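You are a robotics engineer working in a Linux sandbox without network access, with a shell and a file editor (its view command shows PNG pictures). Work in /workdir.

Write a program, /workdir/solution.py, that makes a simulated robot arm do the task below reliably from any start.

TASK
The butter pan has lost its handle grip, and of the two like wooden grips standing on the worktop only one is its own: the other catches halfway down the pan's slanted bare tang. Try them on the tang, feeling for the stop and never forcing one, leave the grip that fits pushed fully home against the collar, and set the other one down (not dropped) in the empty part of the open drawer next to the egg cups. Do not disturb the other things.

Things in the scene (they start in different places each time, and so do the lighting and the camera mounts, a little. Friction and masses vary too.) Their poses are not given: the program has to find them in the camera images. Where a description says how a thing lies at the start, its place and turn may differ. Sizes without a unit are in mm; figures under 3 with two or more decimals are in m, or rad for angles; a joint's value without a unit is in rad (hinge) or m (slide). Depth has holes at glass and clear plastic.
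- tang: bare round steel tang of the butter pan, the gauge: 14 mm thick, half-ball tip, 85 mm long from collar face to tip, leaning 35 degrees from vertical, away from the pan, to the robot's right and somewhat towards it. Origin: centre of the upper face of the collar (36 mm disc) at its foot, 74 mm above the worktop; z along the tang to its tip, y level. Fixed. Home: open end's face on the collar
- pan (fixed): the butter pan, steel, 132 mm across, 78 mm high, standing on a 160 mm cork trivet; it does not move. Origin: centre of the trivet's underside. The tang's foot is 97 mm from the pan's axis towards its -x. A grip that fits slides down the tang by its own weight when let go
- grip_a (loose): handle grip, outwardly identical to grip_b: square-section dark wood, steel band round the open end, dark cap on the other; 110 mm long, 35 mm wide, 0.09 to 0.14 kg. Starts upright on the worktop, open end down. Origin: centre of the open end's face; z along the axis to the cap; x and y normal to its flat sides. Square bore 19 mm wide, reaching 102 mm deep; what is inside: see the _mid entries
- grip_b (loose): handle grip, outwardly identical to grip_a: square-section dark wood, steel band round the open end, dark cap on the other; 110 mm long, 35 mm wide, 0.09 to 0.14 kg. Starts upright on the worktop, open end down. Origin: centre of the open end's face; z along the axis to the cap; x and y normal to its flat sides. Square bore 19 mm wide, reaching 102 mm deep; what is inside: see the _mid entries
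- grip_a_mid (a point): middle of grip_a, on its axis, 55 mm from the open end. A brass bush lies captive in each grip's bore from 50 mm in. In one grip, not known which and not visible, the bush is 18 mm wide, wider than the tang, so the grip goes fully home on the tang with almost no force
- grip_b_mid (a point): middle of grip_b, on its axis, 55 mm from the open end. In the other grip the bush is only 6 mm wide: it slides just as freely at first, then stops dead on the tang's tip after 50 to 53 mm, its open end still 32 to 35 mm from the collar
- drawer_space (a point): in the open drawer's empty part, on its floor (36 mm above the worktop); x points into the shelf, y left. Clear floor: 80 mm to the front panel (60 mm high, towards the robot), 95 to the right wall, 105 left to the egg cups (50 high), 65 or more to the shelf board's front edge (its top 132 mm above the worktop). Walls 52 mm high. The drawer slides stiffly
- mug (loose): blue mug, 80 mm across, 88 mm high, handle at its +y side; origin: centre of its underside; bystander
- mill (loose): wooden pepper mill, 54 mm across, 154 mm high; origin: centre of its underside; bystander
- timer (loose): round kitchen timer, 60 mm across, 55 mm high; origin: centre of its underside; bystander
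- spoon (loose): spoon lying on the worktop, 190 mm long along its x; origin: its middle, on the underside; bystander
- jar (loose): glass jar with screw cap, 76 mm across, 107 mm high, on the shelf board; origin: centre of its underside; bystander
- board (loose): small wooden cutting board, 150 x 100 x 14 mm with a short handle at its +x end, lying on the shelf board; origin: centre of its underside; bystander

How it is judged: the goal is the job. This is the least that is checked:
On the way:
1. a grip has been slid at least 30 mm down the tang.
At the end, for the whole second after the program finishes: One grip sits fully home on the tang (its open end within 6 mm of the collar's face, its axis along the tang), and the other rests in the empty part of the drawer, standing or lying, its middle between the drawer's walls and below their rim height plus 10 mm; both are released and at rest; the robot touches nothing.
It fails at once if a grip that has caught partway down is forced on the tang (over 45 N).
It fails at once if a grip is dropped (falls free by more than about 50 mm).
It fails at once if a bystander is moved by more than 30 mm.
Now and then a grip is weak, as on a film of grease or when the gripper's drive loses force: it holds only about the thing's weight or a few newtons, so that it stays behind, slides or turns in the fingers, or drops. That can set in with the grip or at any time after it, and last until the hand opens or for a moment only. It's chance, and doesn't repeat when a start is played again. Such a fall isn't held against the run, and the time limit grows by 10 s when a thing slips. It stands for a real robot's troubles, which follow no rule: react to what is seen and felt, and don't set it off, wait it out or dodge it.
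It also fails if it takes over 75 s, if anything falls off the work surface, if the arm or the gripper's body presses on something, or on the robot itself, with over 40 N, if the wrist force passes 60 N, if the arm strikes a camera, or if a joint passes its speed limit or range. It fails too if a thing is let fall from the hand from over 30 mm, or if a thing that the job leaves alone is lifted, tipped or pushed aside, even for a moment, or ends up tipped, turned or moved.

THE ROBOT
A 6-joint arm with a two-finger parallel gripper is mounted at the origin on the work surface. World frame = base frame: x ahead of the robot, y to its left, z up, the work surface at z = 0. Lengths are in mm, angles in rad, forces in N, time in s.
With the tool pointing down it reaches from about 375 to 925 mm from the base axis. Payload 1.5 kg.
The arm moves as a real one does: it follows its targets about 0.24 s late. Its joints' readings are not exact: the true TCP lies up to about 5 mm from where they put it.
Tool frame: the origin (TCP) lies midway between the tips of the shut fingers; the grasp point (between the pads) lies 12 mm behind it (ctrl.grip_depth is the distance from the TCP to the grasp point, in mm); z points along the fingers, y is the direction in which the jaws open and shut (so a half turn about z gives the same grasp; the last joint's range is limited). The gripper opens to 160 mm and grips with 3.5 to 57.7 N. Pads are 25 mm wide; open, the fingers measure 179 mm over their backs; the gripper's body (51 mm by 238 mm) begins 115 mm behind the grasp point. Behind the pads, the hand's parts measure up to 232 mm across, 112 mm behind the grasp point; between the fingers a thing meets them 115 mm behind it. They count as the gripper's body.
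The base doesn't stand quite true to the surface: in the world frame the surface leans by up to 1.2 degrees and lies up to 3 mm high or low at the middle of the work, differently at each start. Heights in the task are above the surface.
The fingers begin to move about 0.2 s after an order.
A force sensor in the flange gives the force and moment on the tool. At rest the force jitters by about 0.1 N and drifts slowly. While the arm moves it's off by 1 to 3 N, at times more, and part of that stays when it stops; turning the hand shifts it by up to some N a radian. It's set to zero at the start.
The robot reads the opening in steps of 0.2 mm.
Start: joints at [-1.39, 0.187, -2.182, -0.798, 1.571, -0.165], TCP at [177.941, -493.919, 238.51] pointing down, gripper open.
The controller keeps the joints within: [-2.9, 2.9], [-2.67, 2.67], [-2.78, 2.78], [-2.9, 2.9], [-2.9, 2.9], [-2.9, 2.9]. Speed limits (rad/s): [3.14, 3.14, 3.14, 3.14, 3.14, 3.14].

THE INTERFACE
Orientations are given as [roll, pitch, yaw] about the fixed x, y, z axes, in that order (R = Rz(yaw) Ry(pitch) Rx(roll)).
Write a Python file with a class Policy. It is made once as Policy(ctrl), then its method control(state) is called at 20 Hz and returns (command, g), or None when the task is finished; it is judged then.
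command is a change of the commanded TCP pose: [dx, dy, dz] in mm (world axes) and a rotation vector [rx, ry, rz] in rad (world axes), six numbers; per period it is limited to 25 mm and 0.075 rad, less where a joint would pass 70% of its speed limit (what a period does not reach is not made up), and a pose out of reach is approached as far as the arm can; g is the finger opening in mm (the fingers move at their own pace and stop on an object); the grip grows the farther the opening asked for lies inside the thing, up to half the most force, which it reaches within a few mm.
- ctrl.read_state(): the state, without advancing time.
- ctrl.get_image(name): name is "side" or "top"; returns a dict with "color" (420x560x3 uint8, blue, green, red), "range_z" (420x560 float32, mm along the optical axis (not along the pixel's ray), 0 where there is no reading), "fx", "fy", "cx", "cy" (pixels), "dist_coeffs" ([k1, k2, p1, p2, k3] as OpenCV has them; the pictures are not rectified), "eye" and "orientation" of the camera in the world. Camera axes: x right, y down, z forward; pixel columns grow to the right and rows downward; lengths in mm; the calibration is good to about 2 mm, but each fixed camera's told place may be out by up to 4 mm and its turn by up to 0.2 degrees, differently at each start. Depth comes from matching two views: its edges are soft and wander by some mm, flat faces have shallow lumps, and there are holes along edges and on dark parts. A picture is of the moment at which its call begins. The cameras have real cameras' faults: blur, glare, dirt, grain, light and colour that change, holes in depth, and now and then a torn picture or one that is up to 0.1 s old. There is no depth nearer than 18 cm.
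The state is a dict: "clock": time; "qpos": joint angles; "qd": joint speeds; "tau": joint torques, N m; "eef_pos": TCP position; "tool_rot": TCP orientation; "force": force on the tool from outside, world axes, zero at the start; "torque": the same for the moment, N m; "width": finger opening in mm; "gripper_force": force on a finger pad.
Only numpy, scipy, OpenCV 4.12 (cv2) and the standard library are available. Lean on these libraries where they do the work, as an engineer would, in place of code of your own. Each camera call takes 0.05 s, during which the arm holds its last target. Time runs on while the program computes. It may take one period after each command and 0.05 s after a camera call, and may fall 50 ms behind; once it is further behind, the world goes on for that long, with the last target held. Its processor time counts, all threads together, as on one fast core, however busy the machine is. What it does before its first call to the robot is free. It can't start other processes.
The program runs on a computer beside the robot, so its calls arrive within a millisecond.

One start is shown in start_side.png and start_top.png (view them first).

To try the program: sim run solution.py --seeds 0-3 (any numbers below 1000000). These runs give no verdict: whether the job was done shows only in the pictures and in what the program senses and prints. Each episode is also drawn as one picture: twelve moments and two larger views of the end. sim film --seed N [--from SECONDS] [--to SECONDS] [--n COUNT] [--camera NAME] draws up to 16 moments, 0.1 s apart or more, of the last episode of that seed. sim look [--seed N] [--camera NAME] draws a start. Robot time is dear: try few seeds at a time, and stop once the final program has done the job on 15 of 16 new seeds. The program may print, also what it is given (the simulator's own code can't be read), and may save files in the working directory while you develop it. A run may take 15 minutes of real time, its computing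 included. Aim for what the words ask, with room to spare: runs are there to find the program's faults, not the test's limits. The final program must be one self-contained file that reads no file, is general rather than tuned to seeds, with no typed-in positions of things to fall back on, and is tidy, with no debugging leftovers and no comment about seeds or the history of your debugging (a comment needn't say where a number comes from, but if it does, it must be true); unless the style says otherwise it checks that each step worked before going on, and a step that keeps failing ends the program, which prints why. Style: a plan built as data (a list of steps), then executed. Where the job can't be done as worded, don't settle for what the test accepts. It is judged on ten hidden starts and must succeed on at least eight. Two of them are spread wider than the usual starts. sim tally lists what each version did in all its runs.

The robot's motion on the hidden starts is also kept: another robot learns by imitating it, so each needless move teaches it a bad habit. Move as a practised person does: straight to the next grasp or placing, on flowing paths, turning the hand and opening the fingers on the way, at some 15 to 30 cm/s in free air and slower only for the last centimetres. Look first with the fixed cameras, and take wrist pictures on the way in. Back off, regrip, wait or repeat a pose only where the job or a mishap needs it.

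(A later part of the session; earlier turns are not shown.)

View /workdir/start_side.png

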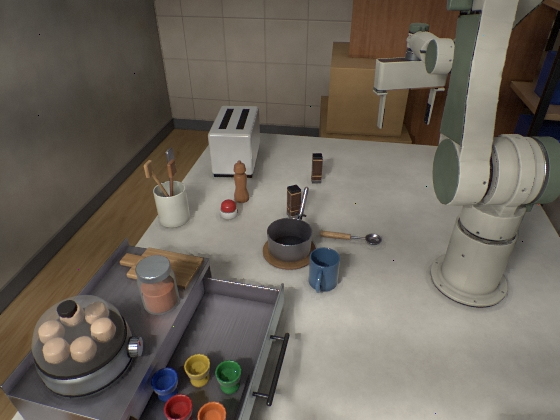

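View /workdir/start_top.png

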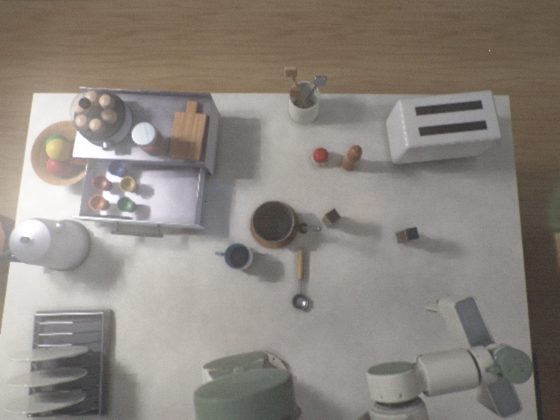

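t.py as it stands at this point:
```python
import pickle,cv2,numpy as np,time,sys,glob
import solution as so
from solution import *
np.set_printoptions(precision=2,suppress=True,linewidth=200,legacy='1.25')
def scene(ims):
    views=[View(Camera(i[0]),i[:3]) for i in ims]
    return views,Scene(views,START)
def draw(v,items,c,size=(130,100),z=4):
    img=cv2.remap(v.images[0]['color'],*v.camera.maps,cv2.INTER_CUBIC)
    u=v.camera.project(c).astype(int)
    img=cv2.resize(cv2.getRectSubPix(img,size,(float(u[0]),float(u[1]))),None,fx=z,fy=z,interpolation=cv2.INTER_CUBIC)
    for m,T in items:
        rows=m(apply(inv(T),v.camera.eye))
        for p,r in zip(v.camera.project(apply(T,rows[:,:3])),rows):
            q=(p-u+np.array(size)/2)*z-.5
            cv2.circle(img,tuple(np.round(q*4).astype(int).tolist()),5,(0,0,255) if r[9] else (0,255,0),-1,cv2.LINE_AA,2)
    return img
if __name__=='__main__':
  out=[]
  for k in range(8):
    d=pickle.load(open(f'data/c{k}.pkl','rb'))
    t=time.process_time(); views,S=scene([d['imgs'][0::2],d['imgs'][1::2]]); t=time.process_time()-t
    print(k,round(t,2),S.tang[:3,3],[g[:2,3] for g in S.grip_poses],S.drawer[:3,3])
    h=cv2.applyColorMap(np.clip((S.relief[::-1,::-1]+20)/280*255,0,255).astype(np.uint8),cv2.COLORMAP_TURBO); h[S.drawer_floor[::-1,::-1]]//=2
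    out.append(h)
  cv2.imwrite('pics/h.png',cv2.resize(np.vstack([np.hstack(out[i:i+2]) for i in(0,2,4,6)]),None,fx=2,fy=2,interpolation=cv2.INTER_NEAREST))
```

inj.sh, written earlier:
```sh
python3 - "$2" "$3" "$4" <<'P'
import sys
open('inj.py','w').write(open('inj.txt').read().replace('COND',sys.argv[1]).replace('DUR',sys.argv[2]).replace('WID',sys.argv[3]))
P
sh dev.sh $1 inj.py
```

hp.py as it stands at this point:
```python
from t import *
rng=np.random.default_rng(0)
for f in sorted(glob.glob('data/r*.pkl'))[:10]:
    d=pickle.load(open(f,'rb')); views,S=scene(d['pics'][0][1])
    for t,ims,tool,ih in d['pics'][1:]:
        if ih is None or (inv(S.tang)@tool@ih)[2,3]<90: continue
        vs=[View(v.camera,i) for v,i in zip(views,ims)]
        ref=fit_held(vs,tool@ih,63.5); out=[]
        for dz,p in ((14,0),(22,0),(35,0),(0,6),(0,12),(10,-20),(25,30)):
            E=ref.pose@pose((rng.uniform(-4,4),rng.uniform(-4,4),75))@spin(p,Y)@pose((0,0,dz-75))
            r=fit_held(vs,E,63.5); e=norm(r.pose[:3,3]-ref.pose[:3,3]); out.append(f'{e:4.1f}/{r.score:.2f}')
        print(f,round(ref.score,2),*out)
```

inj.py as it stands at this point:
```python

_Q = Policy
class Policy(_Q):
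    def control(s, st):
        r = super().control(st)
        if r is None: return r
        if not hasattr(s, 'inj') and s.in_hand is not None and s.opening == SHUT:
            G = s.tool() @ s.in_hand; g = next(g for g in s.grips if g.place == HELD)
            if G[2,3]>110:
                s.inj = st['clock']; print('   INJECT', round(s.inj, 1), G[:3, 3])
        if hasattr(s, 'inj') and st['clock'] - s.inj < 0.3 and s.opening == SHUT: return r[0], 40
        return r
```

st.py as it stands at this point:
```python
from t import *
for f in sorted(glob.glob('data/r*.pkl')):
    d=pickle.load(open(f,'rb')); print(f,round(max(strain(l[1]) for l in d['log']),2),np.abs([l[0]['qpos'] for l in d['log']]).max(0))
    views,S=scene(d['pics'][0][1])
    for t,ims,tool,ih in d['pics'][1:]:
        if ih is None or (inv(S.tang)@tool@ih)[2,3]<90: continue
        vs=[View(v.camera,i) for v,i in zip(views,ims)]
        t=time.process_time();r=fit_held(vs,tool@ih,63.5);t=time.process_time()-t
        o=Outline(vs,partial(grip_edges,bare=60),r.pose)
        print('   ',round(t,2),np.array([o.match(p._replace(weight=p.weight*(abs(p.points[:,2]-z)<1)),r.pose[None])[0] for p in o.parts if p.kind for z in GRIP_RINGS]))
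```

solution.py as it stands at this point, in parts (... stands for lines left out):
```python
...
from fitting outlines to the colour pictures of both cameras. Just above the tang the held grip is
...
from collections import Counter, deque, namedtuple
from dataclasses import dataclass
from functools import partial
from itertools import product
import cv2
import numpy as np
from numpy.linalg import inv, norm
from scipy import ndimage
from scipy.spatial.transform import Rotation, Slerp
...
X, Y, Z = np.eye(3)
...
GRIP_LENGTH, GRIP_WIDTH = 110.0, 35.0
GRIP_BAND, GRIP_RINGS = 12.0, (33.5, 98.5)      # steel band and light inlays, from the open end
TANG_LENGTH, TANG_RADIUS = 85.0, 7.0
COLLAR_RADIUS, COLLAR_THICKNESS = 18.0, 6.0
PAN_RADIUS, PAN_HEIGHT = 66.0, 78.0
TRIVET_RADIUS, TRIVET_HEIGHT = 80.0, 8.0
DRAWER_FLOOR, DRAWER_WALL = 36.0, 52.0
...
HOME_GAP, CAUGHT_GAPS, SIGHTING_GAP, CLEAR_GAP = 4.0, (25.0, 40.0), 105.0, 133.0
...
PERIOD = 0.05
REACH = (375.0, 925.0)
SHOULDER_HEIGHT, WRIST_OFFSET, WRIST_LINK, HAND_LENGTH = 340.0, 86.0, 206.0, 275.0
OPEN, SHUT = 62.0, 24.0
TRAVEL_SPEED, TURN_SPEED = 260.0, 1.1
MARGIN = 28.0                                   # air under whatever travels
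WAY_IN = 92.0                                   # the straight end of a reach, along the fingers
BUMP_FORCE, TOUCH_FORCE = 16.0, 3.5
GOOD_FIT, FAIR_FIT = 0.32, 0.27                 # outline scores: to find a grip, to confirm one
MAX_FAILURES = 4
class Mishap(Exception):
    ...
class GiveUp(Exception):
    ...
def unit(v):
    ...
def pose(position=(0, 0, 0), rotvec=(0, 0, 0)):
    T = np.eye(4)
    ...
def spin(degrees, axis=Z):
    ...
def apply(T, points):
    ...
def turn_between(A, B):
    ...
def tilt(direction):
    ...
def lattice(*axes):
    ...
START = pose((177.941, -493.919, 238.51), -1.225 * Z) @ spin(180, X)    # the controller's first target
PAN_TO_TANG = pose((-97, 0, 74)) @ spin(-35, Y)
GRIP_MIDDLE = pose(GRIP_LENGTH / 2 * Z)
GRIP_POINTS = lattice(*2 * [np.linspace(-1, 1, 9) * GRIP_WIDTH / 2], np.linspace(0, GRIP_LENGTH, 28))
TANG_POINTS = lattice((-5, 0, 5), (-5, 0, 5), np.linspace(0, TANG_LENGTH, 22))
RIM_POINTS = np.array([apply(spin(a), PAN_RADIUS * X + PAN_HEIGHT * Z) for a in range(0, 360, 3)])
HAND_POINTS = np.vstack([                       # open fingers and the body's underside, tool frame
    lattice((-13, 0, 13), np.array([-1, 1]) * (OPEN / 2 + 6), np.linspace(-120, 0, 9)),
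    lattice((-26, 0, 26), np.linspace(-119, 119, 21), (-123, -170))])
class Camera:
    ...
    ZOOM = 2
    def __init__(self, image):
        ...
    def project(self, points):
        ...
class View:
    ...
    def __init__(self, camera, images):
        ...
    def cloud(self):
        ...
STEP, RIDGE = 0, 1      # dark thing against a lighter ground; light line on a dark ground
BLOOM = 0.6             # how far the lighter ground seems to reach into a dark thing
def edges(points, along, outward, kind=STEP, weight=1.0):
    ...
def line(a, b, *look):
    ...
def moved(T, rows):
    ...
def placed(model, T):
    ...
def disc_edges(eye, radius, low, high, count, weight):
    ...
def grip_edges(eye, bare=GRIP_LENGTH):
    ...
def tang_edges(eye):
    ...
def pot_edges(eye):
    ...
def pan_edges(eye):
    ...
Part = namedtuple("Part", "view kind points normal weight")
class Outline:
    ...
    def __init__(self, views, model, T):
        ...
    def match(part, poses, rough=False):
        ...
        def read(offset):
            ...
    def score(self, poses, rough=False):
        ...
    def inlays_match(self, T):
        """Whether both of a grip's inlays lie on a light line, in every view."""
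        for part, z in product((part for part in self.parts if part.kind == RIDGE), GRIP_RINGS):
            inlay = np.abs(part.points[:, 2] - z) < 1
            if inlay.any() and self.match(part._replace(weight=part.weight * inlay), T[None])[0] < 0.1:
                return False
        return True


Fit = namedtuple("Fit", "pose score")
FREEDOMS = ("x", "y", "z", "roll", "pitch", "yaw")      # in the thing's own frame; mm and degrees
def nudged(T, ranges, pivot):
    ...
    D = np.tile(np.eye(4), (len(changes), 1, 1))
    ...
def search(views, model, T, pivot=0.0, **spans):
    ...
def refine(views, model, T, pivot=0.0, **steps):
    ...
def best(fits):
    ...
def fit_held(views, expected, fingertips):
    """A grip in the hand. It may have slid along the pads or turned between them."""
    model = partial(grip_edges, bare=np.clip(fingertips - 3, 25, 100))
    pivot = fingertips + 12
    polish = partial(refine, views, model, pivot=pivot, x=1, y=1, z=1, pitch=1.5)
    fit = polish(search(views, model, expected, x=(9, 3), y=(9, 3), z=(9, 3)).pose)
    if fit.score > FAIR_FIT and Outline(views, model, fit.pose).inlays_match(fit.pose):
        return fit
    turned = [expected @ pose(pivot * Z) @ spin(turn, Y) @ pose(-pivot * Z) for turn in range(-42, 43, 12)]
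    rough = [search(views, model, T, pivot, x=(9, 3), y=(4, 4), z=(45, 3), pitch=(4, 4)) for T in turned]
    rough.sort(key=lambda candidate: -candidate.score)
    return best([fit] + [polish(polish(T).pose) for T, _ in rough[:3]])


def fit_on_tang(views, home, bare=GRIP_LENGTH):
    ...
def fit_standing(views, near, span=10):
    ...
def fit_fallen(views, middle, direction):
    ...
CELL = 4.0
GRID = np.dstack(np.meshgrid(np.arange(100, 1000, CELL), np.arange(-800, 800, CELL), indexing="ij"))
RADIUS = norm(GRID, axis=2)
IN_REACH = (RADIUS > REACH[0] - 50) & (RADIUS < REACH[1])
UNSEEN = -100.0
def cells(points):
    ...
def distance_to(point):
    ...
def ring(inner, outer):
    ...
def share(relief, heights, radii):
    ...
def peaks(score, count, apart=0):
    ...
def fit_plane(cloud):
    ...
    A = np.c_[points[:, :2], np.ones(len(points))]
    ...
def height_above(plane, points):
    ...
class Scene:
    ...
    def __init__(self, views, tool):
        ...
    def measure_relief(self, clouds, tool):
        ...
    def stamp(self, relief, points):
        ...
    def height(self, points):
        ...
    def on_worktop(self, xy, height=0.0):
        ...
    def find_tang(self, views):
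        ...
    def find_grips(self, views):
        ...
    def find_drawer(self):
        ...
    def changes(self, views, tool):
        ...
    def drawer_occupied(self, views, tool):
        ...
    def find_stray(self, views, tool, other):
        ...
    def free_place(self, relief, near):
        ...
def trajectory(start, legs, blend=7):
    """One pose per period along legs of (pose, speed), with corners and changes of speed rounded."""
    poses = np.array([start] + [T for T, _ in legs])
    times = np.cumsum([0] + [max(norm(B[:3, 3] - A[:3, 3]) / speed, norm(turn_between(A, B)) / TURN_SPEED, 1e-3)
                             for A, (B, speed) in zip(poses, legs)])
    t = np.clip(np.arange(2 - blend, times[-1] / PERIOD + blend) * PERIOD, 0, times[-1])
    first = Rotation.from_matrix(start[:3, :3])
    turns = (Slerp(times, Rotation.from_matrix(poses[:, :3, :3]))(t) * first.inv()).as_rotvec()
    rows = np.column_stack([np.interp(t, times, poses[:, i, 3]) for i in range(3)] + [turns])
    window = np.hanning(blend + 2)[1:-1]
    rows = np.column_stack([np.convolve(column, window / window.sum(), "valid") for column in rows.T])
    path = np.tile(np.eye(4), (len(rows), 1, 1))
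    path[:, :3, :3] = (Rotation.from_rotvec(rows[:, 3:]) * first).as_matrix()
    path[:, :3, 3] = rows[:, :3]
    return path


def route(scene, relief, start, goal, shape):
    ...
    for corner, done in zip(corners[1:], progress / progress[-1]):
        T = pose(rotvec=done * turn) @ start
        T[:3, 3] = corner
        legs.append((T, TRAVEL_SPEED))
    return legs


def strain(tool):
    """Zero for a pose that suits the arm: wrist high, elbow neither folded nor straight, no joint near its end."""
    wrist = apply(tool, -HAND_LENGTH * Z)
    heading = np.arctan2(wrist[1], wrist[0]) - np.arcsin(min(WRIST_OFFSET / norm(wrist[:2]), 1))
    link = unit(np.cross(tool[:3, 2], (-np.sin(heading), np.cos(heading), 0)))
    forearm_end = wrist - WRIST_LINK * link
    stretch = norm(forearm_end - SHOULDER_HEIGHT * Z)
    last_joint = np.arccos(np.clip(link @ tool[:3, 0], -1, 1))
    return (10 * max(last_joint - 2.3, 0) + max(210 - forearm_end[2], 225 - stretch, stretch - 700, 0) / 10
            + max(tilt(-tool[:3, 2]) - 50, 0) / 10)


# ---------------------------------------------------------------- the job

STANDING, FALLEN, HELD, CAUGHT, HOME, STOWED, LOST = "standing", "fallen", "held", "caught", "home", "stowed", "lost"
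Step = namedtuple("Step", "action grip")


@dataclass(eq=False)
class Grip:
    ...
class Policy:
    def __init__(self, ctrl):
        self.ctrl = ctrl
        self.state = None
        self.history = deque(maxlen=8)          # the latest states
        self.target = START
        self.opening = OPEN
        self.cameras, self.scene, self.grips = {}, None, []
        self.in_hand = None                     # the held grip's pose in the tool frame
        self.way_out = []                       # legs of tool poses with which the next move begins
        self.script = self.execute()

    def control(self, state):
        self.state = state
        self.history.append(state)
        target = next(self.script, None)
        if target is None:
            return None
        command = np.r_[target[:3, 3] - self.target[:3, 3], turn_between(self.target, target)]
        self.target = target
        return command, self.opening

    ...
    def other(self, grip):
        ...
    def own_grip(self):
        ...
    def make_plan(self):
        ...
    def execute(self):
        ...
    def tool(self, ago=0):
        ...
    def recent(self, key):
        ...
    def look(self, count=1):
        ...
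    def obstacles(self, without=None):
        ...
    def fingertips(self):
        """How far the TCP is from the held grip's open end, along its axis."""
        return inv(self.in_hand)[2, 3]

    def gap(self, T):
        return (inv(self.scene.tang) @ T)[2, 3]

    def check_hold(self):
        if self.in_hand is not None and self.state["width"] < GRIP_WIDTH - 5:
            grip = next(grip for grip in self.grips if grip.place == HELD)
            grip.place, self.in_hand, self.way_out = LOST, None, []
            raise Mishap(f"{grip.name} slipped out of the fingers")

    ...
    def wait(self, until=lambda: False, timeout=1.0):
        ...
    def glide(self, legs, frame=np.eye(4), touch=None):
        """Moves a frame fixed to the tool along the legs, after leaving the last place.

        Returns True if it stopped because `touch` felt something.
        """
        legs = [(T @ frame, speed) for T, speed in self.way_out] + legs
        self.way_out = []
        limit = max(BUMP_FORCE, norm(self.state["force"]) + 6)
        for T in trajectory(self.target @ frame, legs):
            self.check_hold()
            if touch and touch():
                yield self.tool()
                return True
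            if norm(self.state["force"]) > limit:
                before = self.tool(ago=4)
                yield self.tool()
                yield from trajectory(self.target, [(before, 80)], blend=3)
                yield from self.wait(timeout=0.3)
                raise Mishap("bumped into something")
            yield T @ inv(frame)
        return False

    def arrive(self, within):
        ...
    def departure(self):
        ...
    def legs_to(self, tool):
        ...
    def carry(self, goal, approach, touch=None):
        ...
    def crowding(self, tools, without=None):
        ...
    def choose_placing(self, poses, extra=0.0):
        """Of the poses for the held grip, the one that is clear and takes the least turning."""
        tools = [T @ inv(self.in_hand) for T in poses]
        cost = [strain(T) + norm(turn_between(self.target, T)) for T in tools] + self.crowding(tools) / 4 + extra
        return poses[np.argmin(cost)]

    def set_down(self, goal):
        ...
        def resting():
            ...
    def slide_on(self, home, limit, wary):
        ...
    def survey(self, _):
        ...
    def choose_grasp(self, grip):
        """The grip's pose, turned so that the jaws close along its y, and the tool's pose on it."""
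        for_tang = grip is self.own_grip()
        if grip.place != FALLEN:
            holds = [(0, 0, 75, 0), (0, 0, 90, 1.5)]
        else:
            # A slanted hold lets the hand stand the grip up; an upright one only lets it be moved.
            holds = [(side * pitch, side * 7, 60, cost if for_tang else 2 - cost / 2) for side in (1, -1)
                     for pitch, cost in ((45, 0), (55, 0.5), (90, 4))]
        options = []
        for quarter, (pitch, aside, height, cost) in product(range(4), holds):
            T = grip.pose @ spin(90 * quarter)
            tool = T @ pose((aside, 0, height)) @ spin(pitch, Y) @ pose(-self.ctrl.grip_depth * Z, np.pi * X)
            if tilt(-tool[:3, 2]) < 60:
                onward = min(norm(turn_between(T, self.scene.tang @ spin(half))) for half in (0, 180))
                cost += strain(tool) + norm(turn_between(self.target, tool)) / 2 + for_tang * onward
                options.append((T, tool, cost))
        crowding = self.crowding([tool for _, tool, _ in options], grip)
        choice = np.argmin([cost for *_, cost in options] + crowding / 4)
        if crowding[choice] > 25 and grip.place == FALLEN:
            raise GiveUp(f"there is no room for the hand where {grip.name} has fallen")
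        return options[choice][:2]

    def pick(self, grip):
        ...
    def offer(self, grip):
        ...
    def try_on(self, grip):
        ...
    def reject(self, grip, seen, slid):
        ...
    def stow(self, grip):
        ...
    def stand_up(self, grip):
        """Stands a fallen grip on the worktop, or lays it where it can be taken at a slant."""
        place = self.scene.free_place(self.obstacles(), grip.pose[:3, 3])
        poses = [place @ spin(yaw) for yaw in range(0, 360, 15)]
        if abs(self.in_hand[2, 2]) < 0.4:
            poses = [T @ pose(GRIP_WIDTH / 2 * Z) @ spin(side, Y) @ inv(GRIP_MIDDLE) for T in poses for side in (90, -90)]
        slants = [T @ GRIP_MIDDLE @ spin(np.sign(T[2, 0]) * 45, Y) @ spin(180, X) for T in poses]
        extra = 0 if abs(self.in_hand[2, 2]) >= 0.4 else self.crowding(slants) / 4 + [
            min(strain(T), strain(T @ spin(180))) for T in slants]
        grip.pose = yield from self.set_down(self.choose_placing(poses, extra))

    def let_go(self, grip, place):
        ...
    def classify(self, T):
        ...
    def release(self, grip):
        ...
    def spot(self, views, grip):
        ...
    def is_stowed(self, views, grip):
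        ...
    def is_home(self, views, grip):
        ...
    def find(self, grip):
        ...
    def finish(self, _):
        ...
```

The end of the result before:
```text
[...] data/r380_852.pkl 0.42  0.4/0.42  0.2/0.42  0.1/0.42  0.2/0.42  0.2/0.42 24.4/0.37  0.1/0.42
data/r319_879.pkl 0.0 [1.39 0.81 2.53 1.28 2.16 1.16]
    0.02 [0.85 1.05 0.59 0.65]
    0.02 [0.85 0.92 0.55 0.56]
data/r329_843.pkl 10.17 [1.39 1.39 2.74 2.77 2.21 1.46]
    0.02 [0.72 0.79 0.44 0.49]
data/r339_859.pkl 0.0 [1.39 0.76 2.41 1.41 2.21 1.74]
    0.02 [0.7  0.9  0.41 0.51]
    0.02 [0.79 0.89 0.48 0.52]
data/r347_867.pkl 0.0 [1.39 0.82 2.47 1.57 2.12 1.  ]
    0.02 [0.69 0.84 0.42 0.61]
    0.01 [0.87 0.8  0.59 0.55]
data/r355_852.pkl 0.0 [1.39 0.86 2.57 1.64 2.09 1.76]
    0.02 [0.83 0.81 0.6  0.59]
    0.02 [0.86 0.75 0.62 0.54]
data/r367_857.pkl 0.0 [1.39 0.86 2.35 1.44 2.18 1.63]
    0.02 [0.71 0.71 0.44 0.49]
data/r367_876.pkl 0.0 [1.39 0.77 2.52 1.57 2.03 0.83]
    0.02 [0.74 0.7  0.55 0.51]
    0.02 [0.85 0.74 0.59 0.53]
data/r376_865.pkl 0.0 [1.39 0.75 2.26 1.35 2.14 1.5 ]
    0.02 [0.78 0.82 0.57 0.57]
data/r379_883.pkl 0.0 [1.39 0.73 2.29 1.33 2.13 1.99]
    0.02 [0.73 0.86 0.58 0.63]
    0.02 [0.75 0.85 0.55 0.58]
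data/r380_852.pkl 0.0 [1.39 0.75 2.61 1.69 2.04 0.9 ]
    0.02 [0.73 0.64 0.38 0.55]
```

```bash
cd /workdir; sed -i 's/T\[None\])\[0\] < 0.1:/T[None])[0] < 0.28:/' solution.py; cat >> hp.py <<'E'
E
python3 - <<'E'
s=open('hp.py').read()
s=s.replace("out.append(f'{e:4.1f}/{r.score:.2f}')","""out.append(f'{e:4.1f}/{r.score:.2f}')
            if e>3:
                D=inv(ref.pose)@r.pose; o=Outline(vs,partial(grip_edges,bare=60),r.pose)
                print('   BAD',dz,p,D[:3,3],np.degrees(Rotation.from_matrix(D[:3,:3]).as_rotvec())[1].round(),o.inlays_match(r.pose))""")
open('hp.py','w').write(s)
E
OMP_NUM_THREADS=1 python3 hp.py
```

```text
data/r319_879.pkl 0.55  0.2/0.55  0.2/0.55  0.3/0.55  0.3/0.55  0.5/0.55  0.2/0.55  0.4/0.55
data/r319_879.pkl 0.57  0.3/0.57  0.2/0.57  0.3/0.57  0.4/0.57  0.1/0.57  0.1/0.57  0.1/0.57
data/r329_843.pkl 0.48  0.2/0.48  0.1/0.48  0.2/0.48  0.4/0.48  0.2/0.48  0.4/0.48  0.3/0.48
data/r339_859.pkl 0.45  0.2/0.45  0.4/0.45  0.2/0.45  0.4/0.45  0.1/0.45  0.1/0.45  0.1/0.45
data/r339_859.pkl 0.47  0.1/0.47  0.2/0.47  0.1/0.47  0.2/0.47  0.3/0.47  0.1/0.47  0.1/0.47
   BAD 0 6 [-20.04  -3.05  -1.99] 11.0 True
   BAD 0 12 [-20.3   -3.31  -1.96] 12.0 True
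data/r347_867.pkl 0.43  0.3/0.43  0.4/0.43  0.4/0.43 20.4/0.39 20.7/0.39  0.3/0.43  0.6/0.43
   BAD 0 12 [-20.56  -3.46  -2.22] 12.0 True
data/r347_867.pkl 0.52  0.2/0.52  0.2/0.52  0.2/0.52  0.0/0.51 21.0/0.40  0.2/0.52  0.2/0.52
data/r355_852.pkl 0.47  0.2/0.47  0.2/0.47  0.1/0.47  0.2/0.46  0.2/0.47  0.1/0.47  0.2/0.47
data/r355_852.pkl 0.53  0.1/0.53  0.2/0.53  0.1/0.53  0.1/0.52  0.2/0.53  0.0/0.53  0.1/0.53
data/r367_857.pkl 0.55  0.1/0.55  0.2/0.55  0.2/0.55  0.2/0.55  0.1/0.55  0.4/0.55  0.3/0.55
data/r367_876.pkl 0.47  0.1/0.47  0.2/0.47  0.6/0.47  0.3/0.47  0.1/0.47  0.1/0.47  0.1/0.47
data/r367_876.pkl 0.57  0.2/0.57  0.1/0.57  0.2/0.57  0.1/0.56  0.2/0.57  0.2/0.57  0.2/0.57
data/r376_865.pkl 0.48  0.1/0.48  0.1/0.48  0.1/0.48  0.1/0.48  0.2/0.48  0.0/0.48  0.1/0.48
data/r379_883.pkl 0.5  0.2/0.49  0.1/0.49  0.1/0.50  0.3/0.49  0.2/0.49  0.3/0.49  0.3/0.49
data/r379_883.pkl 0.54  0.6/0.54  0.2/0.54  0.1/0.54  0.2/0.55  0.5/0.54  0.1/0.54  0.2/0.54
data/r380_852.pkl 0.42  0.4/0.42  0.2/0.42  0.1/0.42  0.2/0.42  0.2/0.42  0.3/0.42  0.1/0.42
```

```bash
cd /workdir; python3 - <<'E'
s=open('solution.py').read()
s=s.replace('''    if fit.score > FAIR_FIT and Outline(''','''    straight = norm(turn_between(expected, fit.pose)) < np.radians(2.5)
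    if fit.score > FAIR_FIT and straight and Outline(''')
open('solution.py','w').write(s)
E
OMP_NUM_THREADS=1 python3 hp.py | grep -c BAD;  sh inj.sh 6 "G[2,3]>110" 0.3 40; sh inj.sh 10-11 "G[2,3]>130" 0.3 40; sh inj.sh 2 "g.fits is False and G[1,3]>-90 and G[2,3]>165" 0.3 40;  sh inj.sh 12 "G[2,3]>130" 0.04 35.6
```

```text
2
seed 6: stopped at 25.01 s: the arm or the gripper's body pressed on something with over 40 N (25.01 s, 0.58 s of it while the program computed)
  peaks (forces smoothed over 0.04 s; joint_speed as a share of its limit): {'wrist_N': 41.49, 'joint_speed': 0.52}
  printed:
    0.7 s: found the tang, both grips and the drawer
       INJECT 4.6 [ 523.9 -251.9  113.1]
       WEAK force 4.9 0.0 37.837
    5.5 s: offer failed: the near grip slipped out of the fingers
       spot the near grip lost 0.08 [12.2  2.8 -0.2]
       fallen [ 497.1 -197.9   16.5] [-8.3 -5.5  0.3] 0.53
       ontang 2 [ 0.5  0.  75. ] -0.02
       ontang 2 [ 6.4 -0.8 -8.3] -0.0
       ontang 2 [-6.   2.1 -8.1] 0.0
       ontang 2 [ 3.   3.3 75.4] -0.01
       ontang 2 [ 0.   0.2 74.7] -0.03
       ontang 2 [ 4.   2.1 75. ] -0.02
    9.3 s: the near grip is fallen
       down t=16.5 [-257.8  -78.8   16.5]
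    17.6 s: the near grip is set down, to be taken anew
       spot the near grip lost 0.05 [  1.9   2.2 -13.9]
seed 6 drawn, picture: /workdir/pics/film_26_6.png
1 run
seed 10: ran (40.76 s, 0.76 s of it while the program computed)
  peaks (forces smoothed over 0.04 s; joint_speed as a share of its limit): {'wrist_N': 18.59, 'joint_speed': 0.35}
  printed:
    0.6 s: found the tang, both grips and the drawer
       WEAK force 3.9 16.21854655444622 34.94500000000001
    4.5 s: offer failed: the near grip slipped out of the fingers
       spot the near grip lost 0.61 [-1.8  1.4  0. ]
    5.2 s: the near grip is standing
       INJECT 8.0 [ 582.  -186.7  134.5]
       held [-37.4  -4.3  21.2] 38.7 0.05
    8.8 s: offer failed: the near grip slipped out of the fingers
       spot the near grip lost 0.01 [-13.3   2.8   0.2]
       fallen [ 595.4 -212.2   13.6] [-6.4 -7.7  0.2] 0.54
       ontang 2 [-6.2 -2.4 -7.1] 0.01
       ontang 2 [-4.5  1.  -6.5] 0.01
       ontang 2 [-2.9 -3.8 -5. ] 0.03
       ontang 2 [-4.4 -4.4 -7.3] 0.04
       ontang 2 [-5.   0.1 -5.2] 0.02
       ontang 2 [-4.3  2.  17.2] -0.01
    12.7 s: the near grip is fallen
       down t=19.3 [ 1.1 -1.   0.7]
    20.4 s: the near grip is set down, to be taken anew
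       spot the near grip lost 0.43 [-0.1  6.  -0.7]
    21.1 s: the near grip is standing
       held [ 1.9 -2.4 -2. ] 0.0 0.46
       slide t=29.4 F=19.2 lat=1.0 [-0.   1.1 -1.3]
       ontang 2 [-0.2  0.6 -1.4] 0.43
       down t=38.0 [ 2.   0.7 -1.5]
       occupied 135
    39.1 s: done
       data/r383_872.pkl
seed 11: ran (50.83 s, 0.53 s of it while the program computed)
  peaks (forces smoothed over 0.04 s; joint_speed as a share of its limit): {'wrist_N': 22.84, 'joint_speed': 0.44}
  printed:
    0.6 s: found the tang, both grips and the drawer
       INJECT 5.0 [ 527.  -146.1  136.7]
       WEAK force 5.2 0.0 37.837
    5.8 s: offer failed: the near grip slipped out of the fingers
       spot the near grip lost 0.02 [-16.4   8.6  -0.2]
       fallen [ 525.4 -193.2   21.1] [-5.5 -8.3  0.1] 0.5
       ontang 2 [-3.8 -2.9 -8.2] 0.02
       ontang 2 [-1.8 -0.2 -7. ] 0.03
       ontang 2 [-2.   2.3 -7.3] 0.03
       ontang 2 [-2.5 -0.5 -6.8] 0.04
       ontang 2 [-5.1 -1.1 -8.2] 0.03
       ontang 2 [ 3.9  3.4 65.7] 0.01
    9.6 s: the near grip is fallen
       down t=14.9 [ 0.8 -0.5  1.3]
    15.8 s: the near grip is set down, to be taken anew
       spot the near grip lost 0.54 [-4.8  1.3 -0.1]
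    16.4 s: the near grip is fallen
       down t=23.9 [ 1.7 -0.1 -9.8]
    25.0 s: the near grip is set down, to be taken anew
       spot the near grip lost 0.56 [2.3 9.7 9.8]
    25.6 s: the near grip is standing
       held [ 4.5  5.1 -3. ] 0.4 0.49
       slide t=32.5 F=23.3 lat=1.0 [ 0.3 -0.8 30.9]
       ontang 2 [ 0.7 -0.6 31.4] 0.43
    32.7 s: the near grip catches 31 mm from the collar
       down t=37.3 [ 1.5  0.6 -1.9]
       held [ 6.   5.2 -3. ] 0.4 0.48
       slide t=48.0 F=15.2 lat=1.2 [ 0.3 -1.3 -1.5]
       ontang 2 [ 0.5 -1.5 -0.9] 0.41
       occupied 152
       ontang 2 [ 0.8  0.8 -0.9] 0.45
       ontang 1 [ 1.   0.9 -0.9] 0.58
       spot the far grip home 0.58 [ 0.3  0.4 -0.7]
    49.3 s: done
       data/r355_864.pkl
seed 10 drawn, picture: /workdir/pics/film_28_10.png
seed 11 drawn, picture: /workdir/pics/film_28_11.png
2 run
seed 2: ran (36.88 s, 0.62 s of it while the program computed)
  peaks (forces smoothed over 0.04 s; joint_speed as a share of its limit): {'wrist_N': 9.9, 'joint_speed': 0.54}
  printed:
    0.6 s: found the tang, both grips and the drawer
       held [-0.7  4.5 -4.6] 0.6 0.43
       slide t=8.3 F=9.8 lat=2.0 [-0.5  1.9 30.6]
       ontang 2 [-1.5  2.  30.8] 0.41
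    8.5 s: the near grip catches 31 mm from the collar
       INJECT 9.7 [496.2 -86.9 179.4]
       WEAK force 9.9 0.0 37.837
    10.3 s: stow failed: the near grip slipped out of the fingers
       ontang 2 [ 3.1 -3.5 86.4] 0.06
       ontang 1 [ 6.2 -2.1 86.5] 0.14
       spot the near grip lost 0.14 [ -4.7 -32.3  45.2]
       occupied 0
       fallen [ 598.9 -114.1   16.3] [ 6.5 -7.6  0. ] 0.45
       ontang 2 [-0.3  4.2 60.2] 0.07
       ontang 2 [ 0.6  4.5 60.7] 0.07
       ontang 2 [-0.5  2.4 60.9] 0.07
       ontang 2 [-2.4  0.9 60.9] 0.05
       ontang 2 [ 2.6  4.1 60.8] 0.04
       ontang 2 [ 1.6  1.8 60.9] 0.06
       occupied 0
    15.0 s: the near grip is fallen
       down t=22.8 [1.2 0.3 1.9]
       held [ 3.1  4.1 -3.1] 0.4 0.52
       slide t=34.1 F=12.3 lat=1.4 [-0.   2.5 -1.5]
       ontang 2 [-1.4  1.8 -1.2] 0.43
       occupied 325
       ontang 2 [-0.6 -0.6 -1.1] 0.44
       ontang 1 [-0.6 -0.6 -1.1] 0.5
       spot the far grip home 0.5 [ 0.1  0.7 -0.9]
    35.4 s: done
       data/r347_867.pkl
seed 2 drawn, picture: /workdir/pics/film_29_2.png
1 run
seed 12: stopped at 21.82 s: the force at the wrist passed 60 N (21.82 s, 0.2 s of it while the program computed)
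  peaks (forces smoothed over 0.04 s; joint_speed as a share of its limit): {'wrist_N': 62.89, 'joint_speed': 0.29}
  printed:
    0.6 s: found the tang, both grips and the drawer
       INJECT 5.1 [ 567.2 -139.   139.1]
       WEAK force 5.3 0.08220026269555092 35.427
       held [ 2.9 -2.5 -8.6] -0.2 0.39
       slide t=10.6 F=15.4 lat=0.2 [ 0.   2.  -0.7]
       ontang 2 [-0.3 -0.2 -0.5] 0.42
    17.7 s: stow failed: bumped into something
       down t=21.4 [ -95.  -274.7  -24.5]
seed 12 drawn, picture: /workdir/pics/film_30_12.png
1 run
```

```bash
cd /workdir; sim film --seed 12 --from 14 --to 21.8 --n 12; sim film --seed 6 --from 11 --to 25 --n 16
```

View /workdir/pics/film_30_12.png

View /workdir/pics/film_26_6.png

```text
picture: /workdir/pics/part_2_12.png
picture: /workdir/pics/part_3_6.png
```

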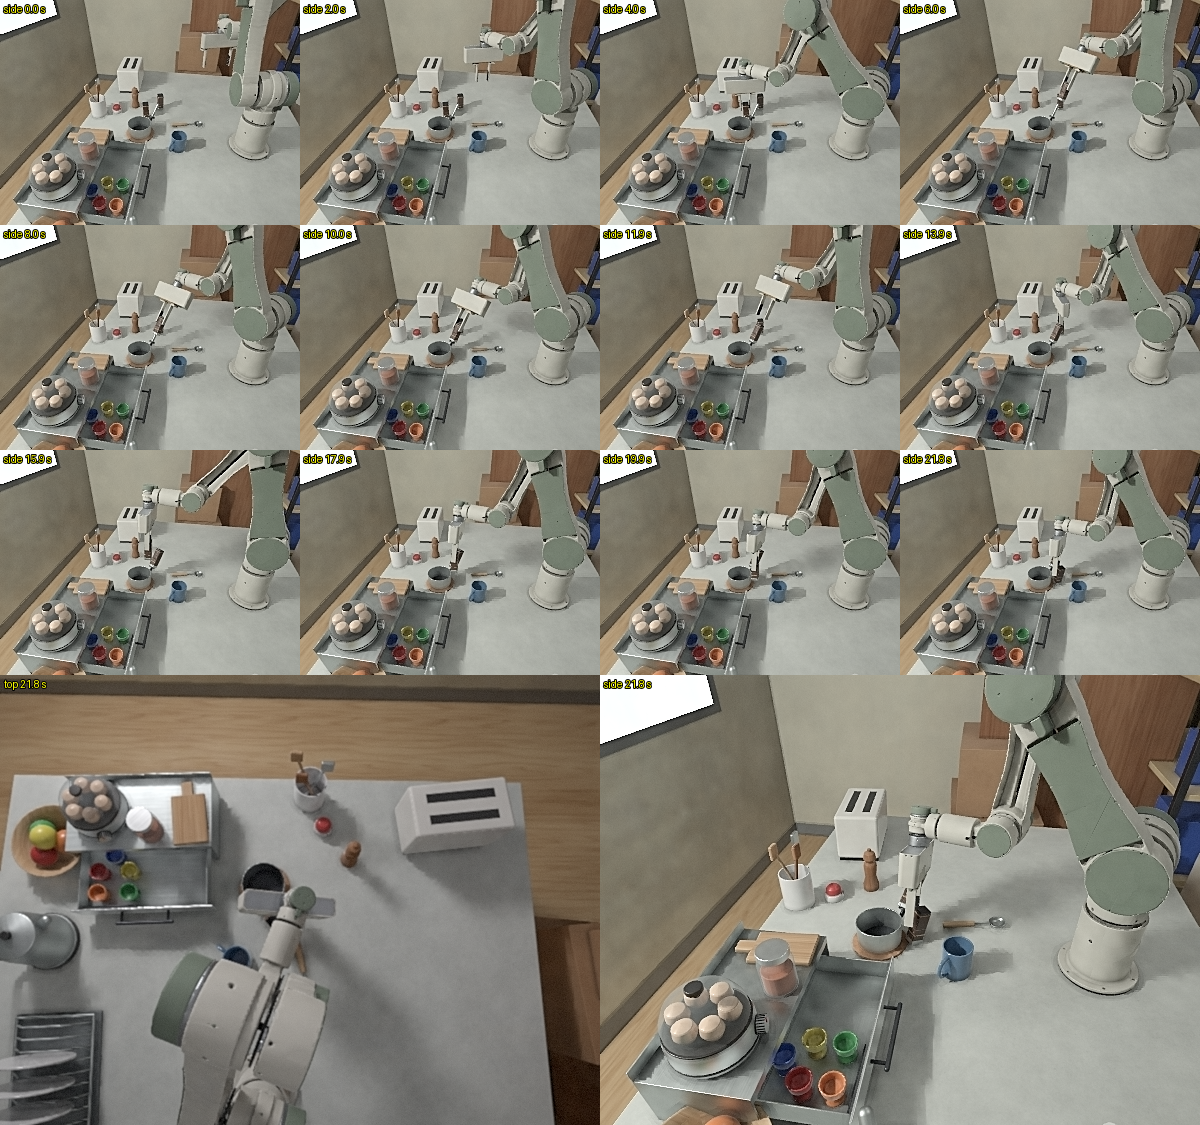

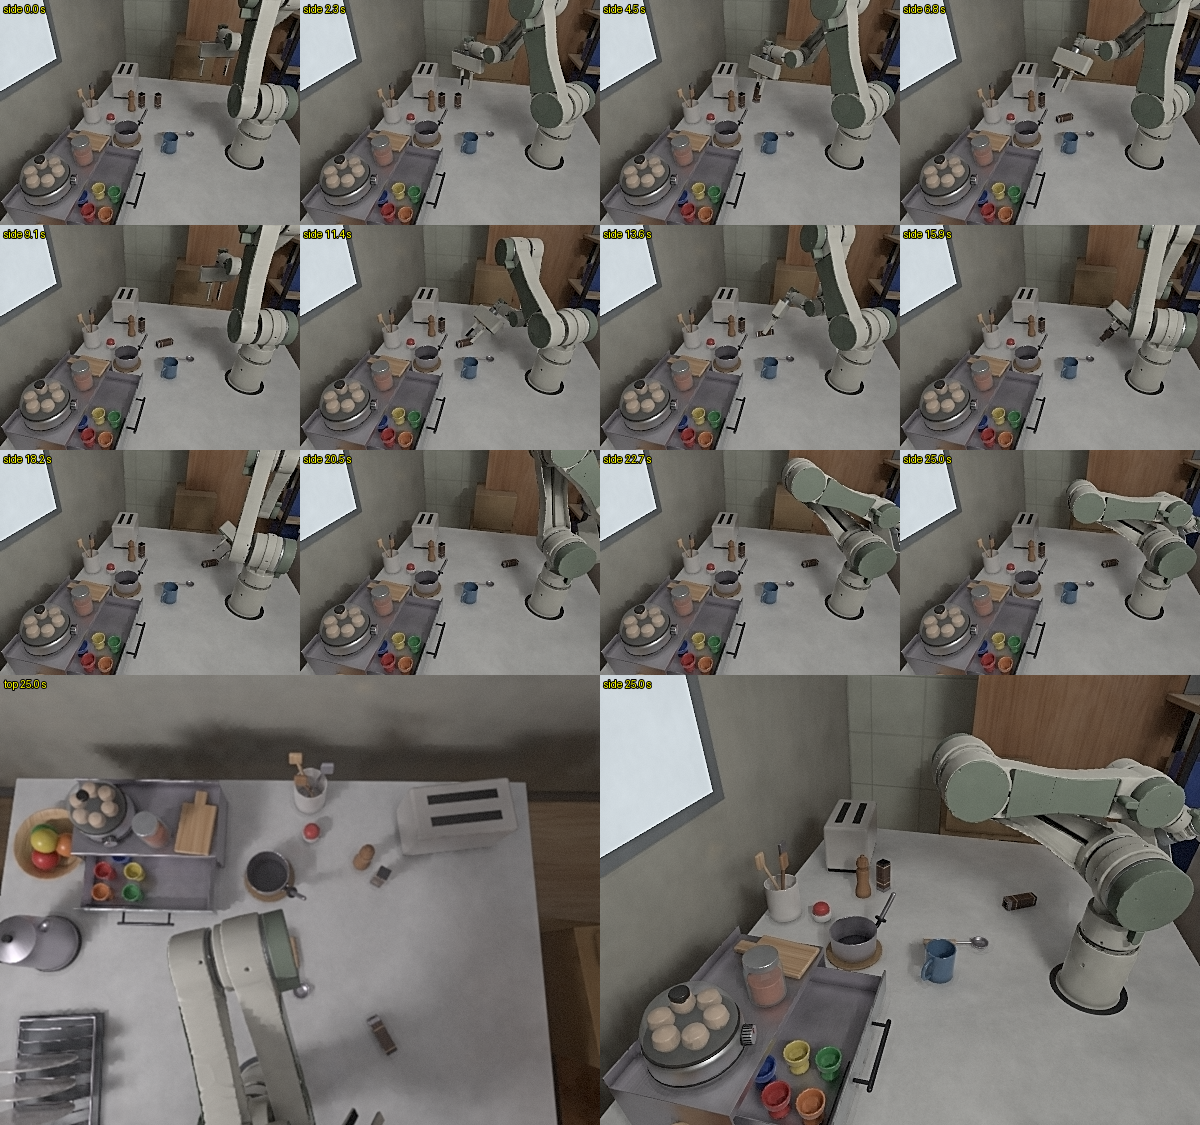

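```bash
cd /workdir; cat > p2.py <<'E'
s=open('solution.py').read()
def rep(a,b,n=1):
    global s
    assert s.count(a)>=1,a
    s=s.replace(a,b)
rep('''    first = Rotation.from_matrix(start[:3, :3])
    turns = (Slerp(times, Rotation.from_matrix(poses[:, :3, :3]))(t) * first.inv()).as_rotvec()
    rows = np.column_stack([np.interp(t, times, poses[:, i, 3]) for i in range(3)] + [turns])
''','''    quats = Slerp(times, Rotation.from_matrix(poses[:, :3, :3]))(t).as_quat()
    quats[1:] *= np.cumprod(np.sign((quats[1:] * quats[:-1]).sum(1)))[:, None]
    rows = np.column_stack([np.interp(t, times, poses[:, i, 3]) for i in range(3)] + [quats])
''')
rep("(Rotation.from_rotvec(rows[:, 3:]) * first).as_matrix()","Rotation.from_quat(rows[:, 3:]).as_matrix()")
a=s.index("def strain("); b=s.index("# ---------------------------------------------------------------- the job")
s=s[:a]+'''def strain(start, goal):
    """Zero if the tool's way from start to goal suits the arm.

    That is: the wrist stays high, the elbow neither folded nor straight, the last joint off its ends.
    """
    done = np.linspace(0.1, 1, 10)[:, None]
    R = Rotation.from_rotvec(done * turn_between(start, goal)).as_matrix() @ start[:3, :3]
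    wrist = (1 - done) * start[:3, 3] + done * goal[:3, 3] - HAND_LENGTH * R[:, :, 2]
    heading = np.arctan2(wrist[:, 1], wrist[:, 0]) - np.arcsin(np.minimum(WRIST_OFFSET / norm(wrist[:, :2], axis=1), 1))
    link = unit(np.cross(R[:, :, 2], np.c_[-np.sin(heading), np.cos(heading), 0 * heading]))
    forearm_end = wrist - WRIST_LINK * link
    stretch = norm(forearm_end - SHOULDER_HEIGHT * Z, axis=1)
    last_joint = np.arccos(np.clip((link * R[:, :, 0]).sum(1), -1, 1))
    return (15 * max(last_joint.max() - 2.3, 0) + max(tilt(-goal[:3, 2]) - 50, 0) / 10
            + max(210 - forearm_end[:, 2].min(), 225 - stretch.min(), stretch.max() - 700, 0) / 10)


'''+s[b:]
rep("[strain(T) + norm(turn_between(self.target, T)) for T in tools]","[strain(self.target, T) + norm(turn_between(self.target, T)) for T in tools]")
rep('''                onward = min(norm(turn_between(T, self.scene.tang @ spin(half))) for half in (0, 180))
                cost += strain(tool) + norm(turn_between(self.target, tool)) / 2 + for_tang * onward
''','''                cost += strain(self.target, tool) + norm(turn_between(self.target, tool)) / 2
                if grip.place != FALLEN:
                    ends = [self.scene.tang @ spin(half) for half in (0, 180)] if for_tang else [pose(
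                        self.scene.drawer[:3, 3] - T[:3, 3]) @ T]
                    cost += min(strain(tool, end @ inv(T) @ tool) + norm(turn_between(T, end)) for end in ends)
''')
rep("min(strain(T), strain(T @ spin(180))) for T in slants]","min(strain(U, U) for U in (T, T @ spin(180))) for T in slants]")
rep('''        self.target = START
''','''        self.target = START
        self.trail = deque(maxlen=14)           # the latest targets, which the arm should be following
''')
rep('''        self.target = target
        return command''','''        self.target = target
        self.trail.append(target)
        return command''')
rep('''            if touch and touch():
''','''            if self.off_trail():
                yield from self.wait(timeout=0.7)
                self.target = self.tool()
                self.trail.clear()
                raise Mishap("the arm does not follow")
            if touch and touch():
''')
rep('''    def check_hold(self):''','''    def off_trail(self):
        marks = np.array([0 * Z, -120 * Z, 100 * Y])
        here = apply(self.tool(), marks)
        return min((norm(apply(T, marks) - here, axis=1).max() for T in self.trail), default=0) > 30

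    def check_hold(self):''')
open('solution.py','w').write(s)
E
python3 p2.py; cat > tr.py <<'E'
from t import *
marks = np.array([0 * Z, -120 * Z, 100 * Y])
for f in sorted(glob.glob('data/r*.pkl')):
    L=pickle.load(open(f,'rb'))['log']; m=0
    for i in range(1,len(L)):
        st=L[i][0];T=pose(st['eef_pos'],Rotation.from_euler('xyz',st['tool_rot']).as_rotvec())
        m=max(m,min(norm(apply(l[1],marks)-apply(T,marks),axis=1).max() for l in L[max(0,i-13):i+1]))
    print(f,round(m,1),np.abs([l[0]['qpos'] for l in L]).max(0))
E
python3 tr.py; sh inj.sh 12 "G[2,3]>130" 0.09 35.6;  sh inj.sh 6 "G[2,3]>110" 0.3 40
```

```text
data/r319_879.pkl 10.2 [1.39 0.81 2.53 1.28 2.16 1.16]
data/r329_843.pkl 7.9 [1.39 1.39 2.74 2.77 2.21 1.46]
data/r339_859.pkl 10.2 [1.39 0.76 2.41 1.41 2.21 1.74]
data/r347_867.pkl 10.2 [1.39 0.9  2.47 1.57 2.11 1.  ]
data/r355_852.pkl 10.3 [1.39 0.86 2.57 1.64 2.09 1.76]
data/r355_864.pkl 8.0 [1.39 0.96 2.47 1.64 2.52 2.1 ]
data/r367_857.pkl 10.4 [1.39 0.86 2.35 1.44 2.18 1.63]
data/r367_876.pkl 15.3 [1.39 0.77 2.52 1.57 2.03 0.83]
data/r376_865.pkl 10.1 [1.39 0.75 2.26 1.35 2.14 1.5 ]
data/r379_883.pkl 10.1 [1.39 0.73 2.29 1.33 2.13 1.99]
data/r380_852.pkl 10.9 [1.39 0.75 2.61 1.69 2.04 0.9 ]
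data/r383_872.pkl 8.1 [1.39 0.96 2.27 1.35 2.32 2.37]
seed 12: ran (24.22 s, 0.62 s of it while the program computed)
  peaks (forces smoothed over 0.04 s; joint_speed as a share of its limit): {'wrist_N': 13.72, 'joint_speed': 0.29}
  printed:
    0.6 s: found the tang, both grips and the drawer
       INJECT 5.1 [ 567.2 -139.   139.1]
       WEAK force 5.4 0.07556840311735868 35.427
       held [ 19.8  -2.6 -32.9] -4.1 0.35
    the near grip has shifted in the fingers
       held [22.3 -0.1  4.5] -14.0 0.44
    the near grip has shifted in the fingers
       held [ 0.9  1.9 -1.2] 1.3 0.39
       slide t=13.4 F=15.3 lat=2.7 [-1.4  0.4 -1.4]
       ontang 2 [-1.8  0.8 -0.7] 0.37
       down t=21.5 [2.  0.6 0.3]
       occupied 164
    22.7 s: done
       data/r328_886.pkl
seed 12 drawn, picture: /workdir/pics/film_31_12.png
1 run
seed 6: ran (39.82 s, 0.57 s of it while the program computed)
  peaks (forces smoothed over 0.04 s; joint_speed as a share of its limit): {'wrist_N': 12.03, 'joint_speed': 0.58}
  printed:
    0.6 s: found the tang, both grips and the drawer
       INJECT 4.6 [ 523.9 -251.9  113.1]
       WEAK force 4.8 0.0 37.837
    5.5 s: offer failed: the near grip slipped out of the fingers
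       spot the near grip lost 0.08 [11.2  3.2 -0.1]
       fallen [ 499.8 -202.4   15.9] [-8.9 -4.5  0.4] 0.53
       ontang 2 [ 1.8 -1.  76.3] -0.02
       ontang 2 [ 6.4 -0.8 -8.3] -0.0
       ontang 2 [-6.  2. -8.] -0.0
       ontang 2 [-5.6  4.4 -7.5] 0.0
       ontang 2 [ 1.4 -2.6 76.3] -0.02
       ontang 2 [ 3.1  1.  75.8] -0.02
    9.2 s: the near grip is fallen
       down t=15.4 [ 0.  -0.7  4.2]
    16.5 s: the near grip is set down, to be taken anew
       spot the near grip lost 0.62 [ 2.   2.9 -4.2]
    17.1 s: the near grip is standing
       held [ 4.1 -4.5 -0.2] -0.2 0.56
       slide t=28.3 F=12.1 lat=0.2 [-0.4  1.6 -1.2]
       ontang 2 [-0.1  1.  -1. ] 0.46
       down t=37.2 [1.4 0.5 0.4]
       occupied 162
    38.3 s: done
       data/r367_857.pkl
seed 6 drawn, picture: /workdir/pics/film_32_6.png
1 run
```

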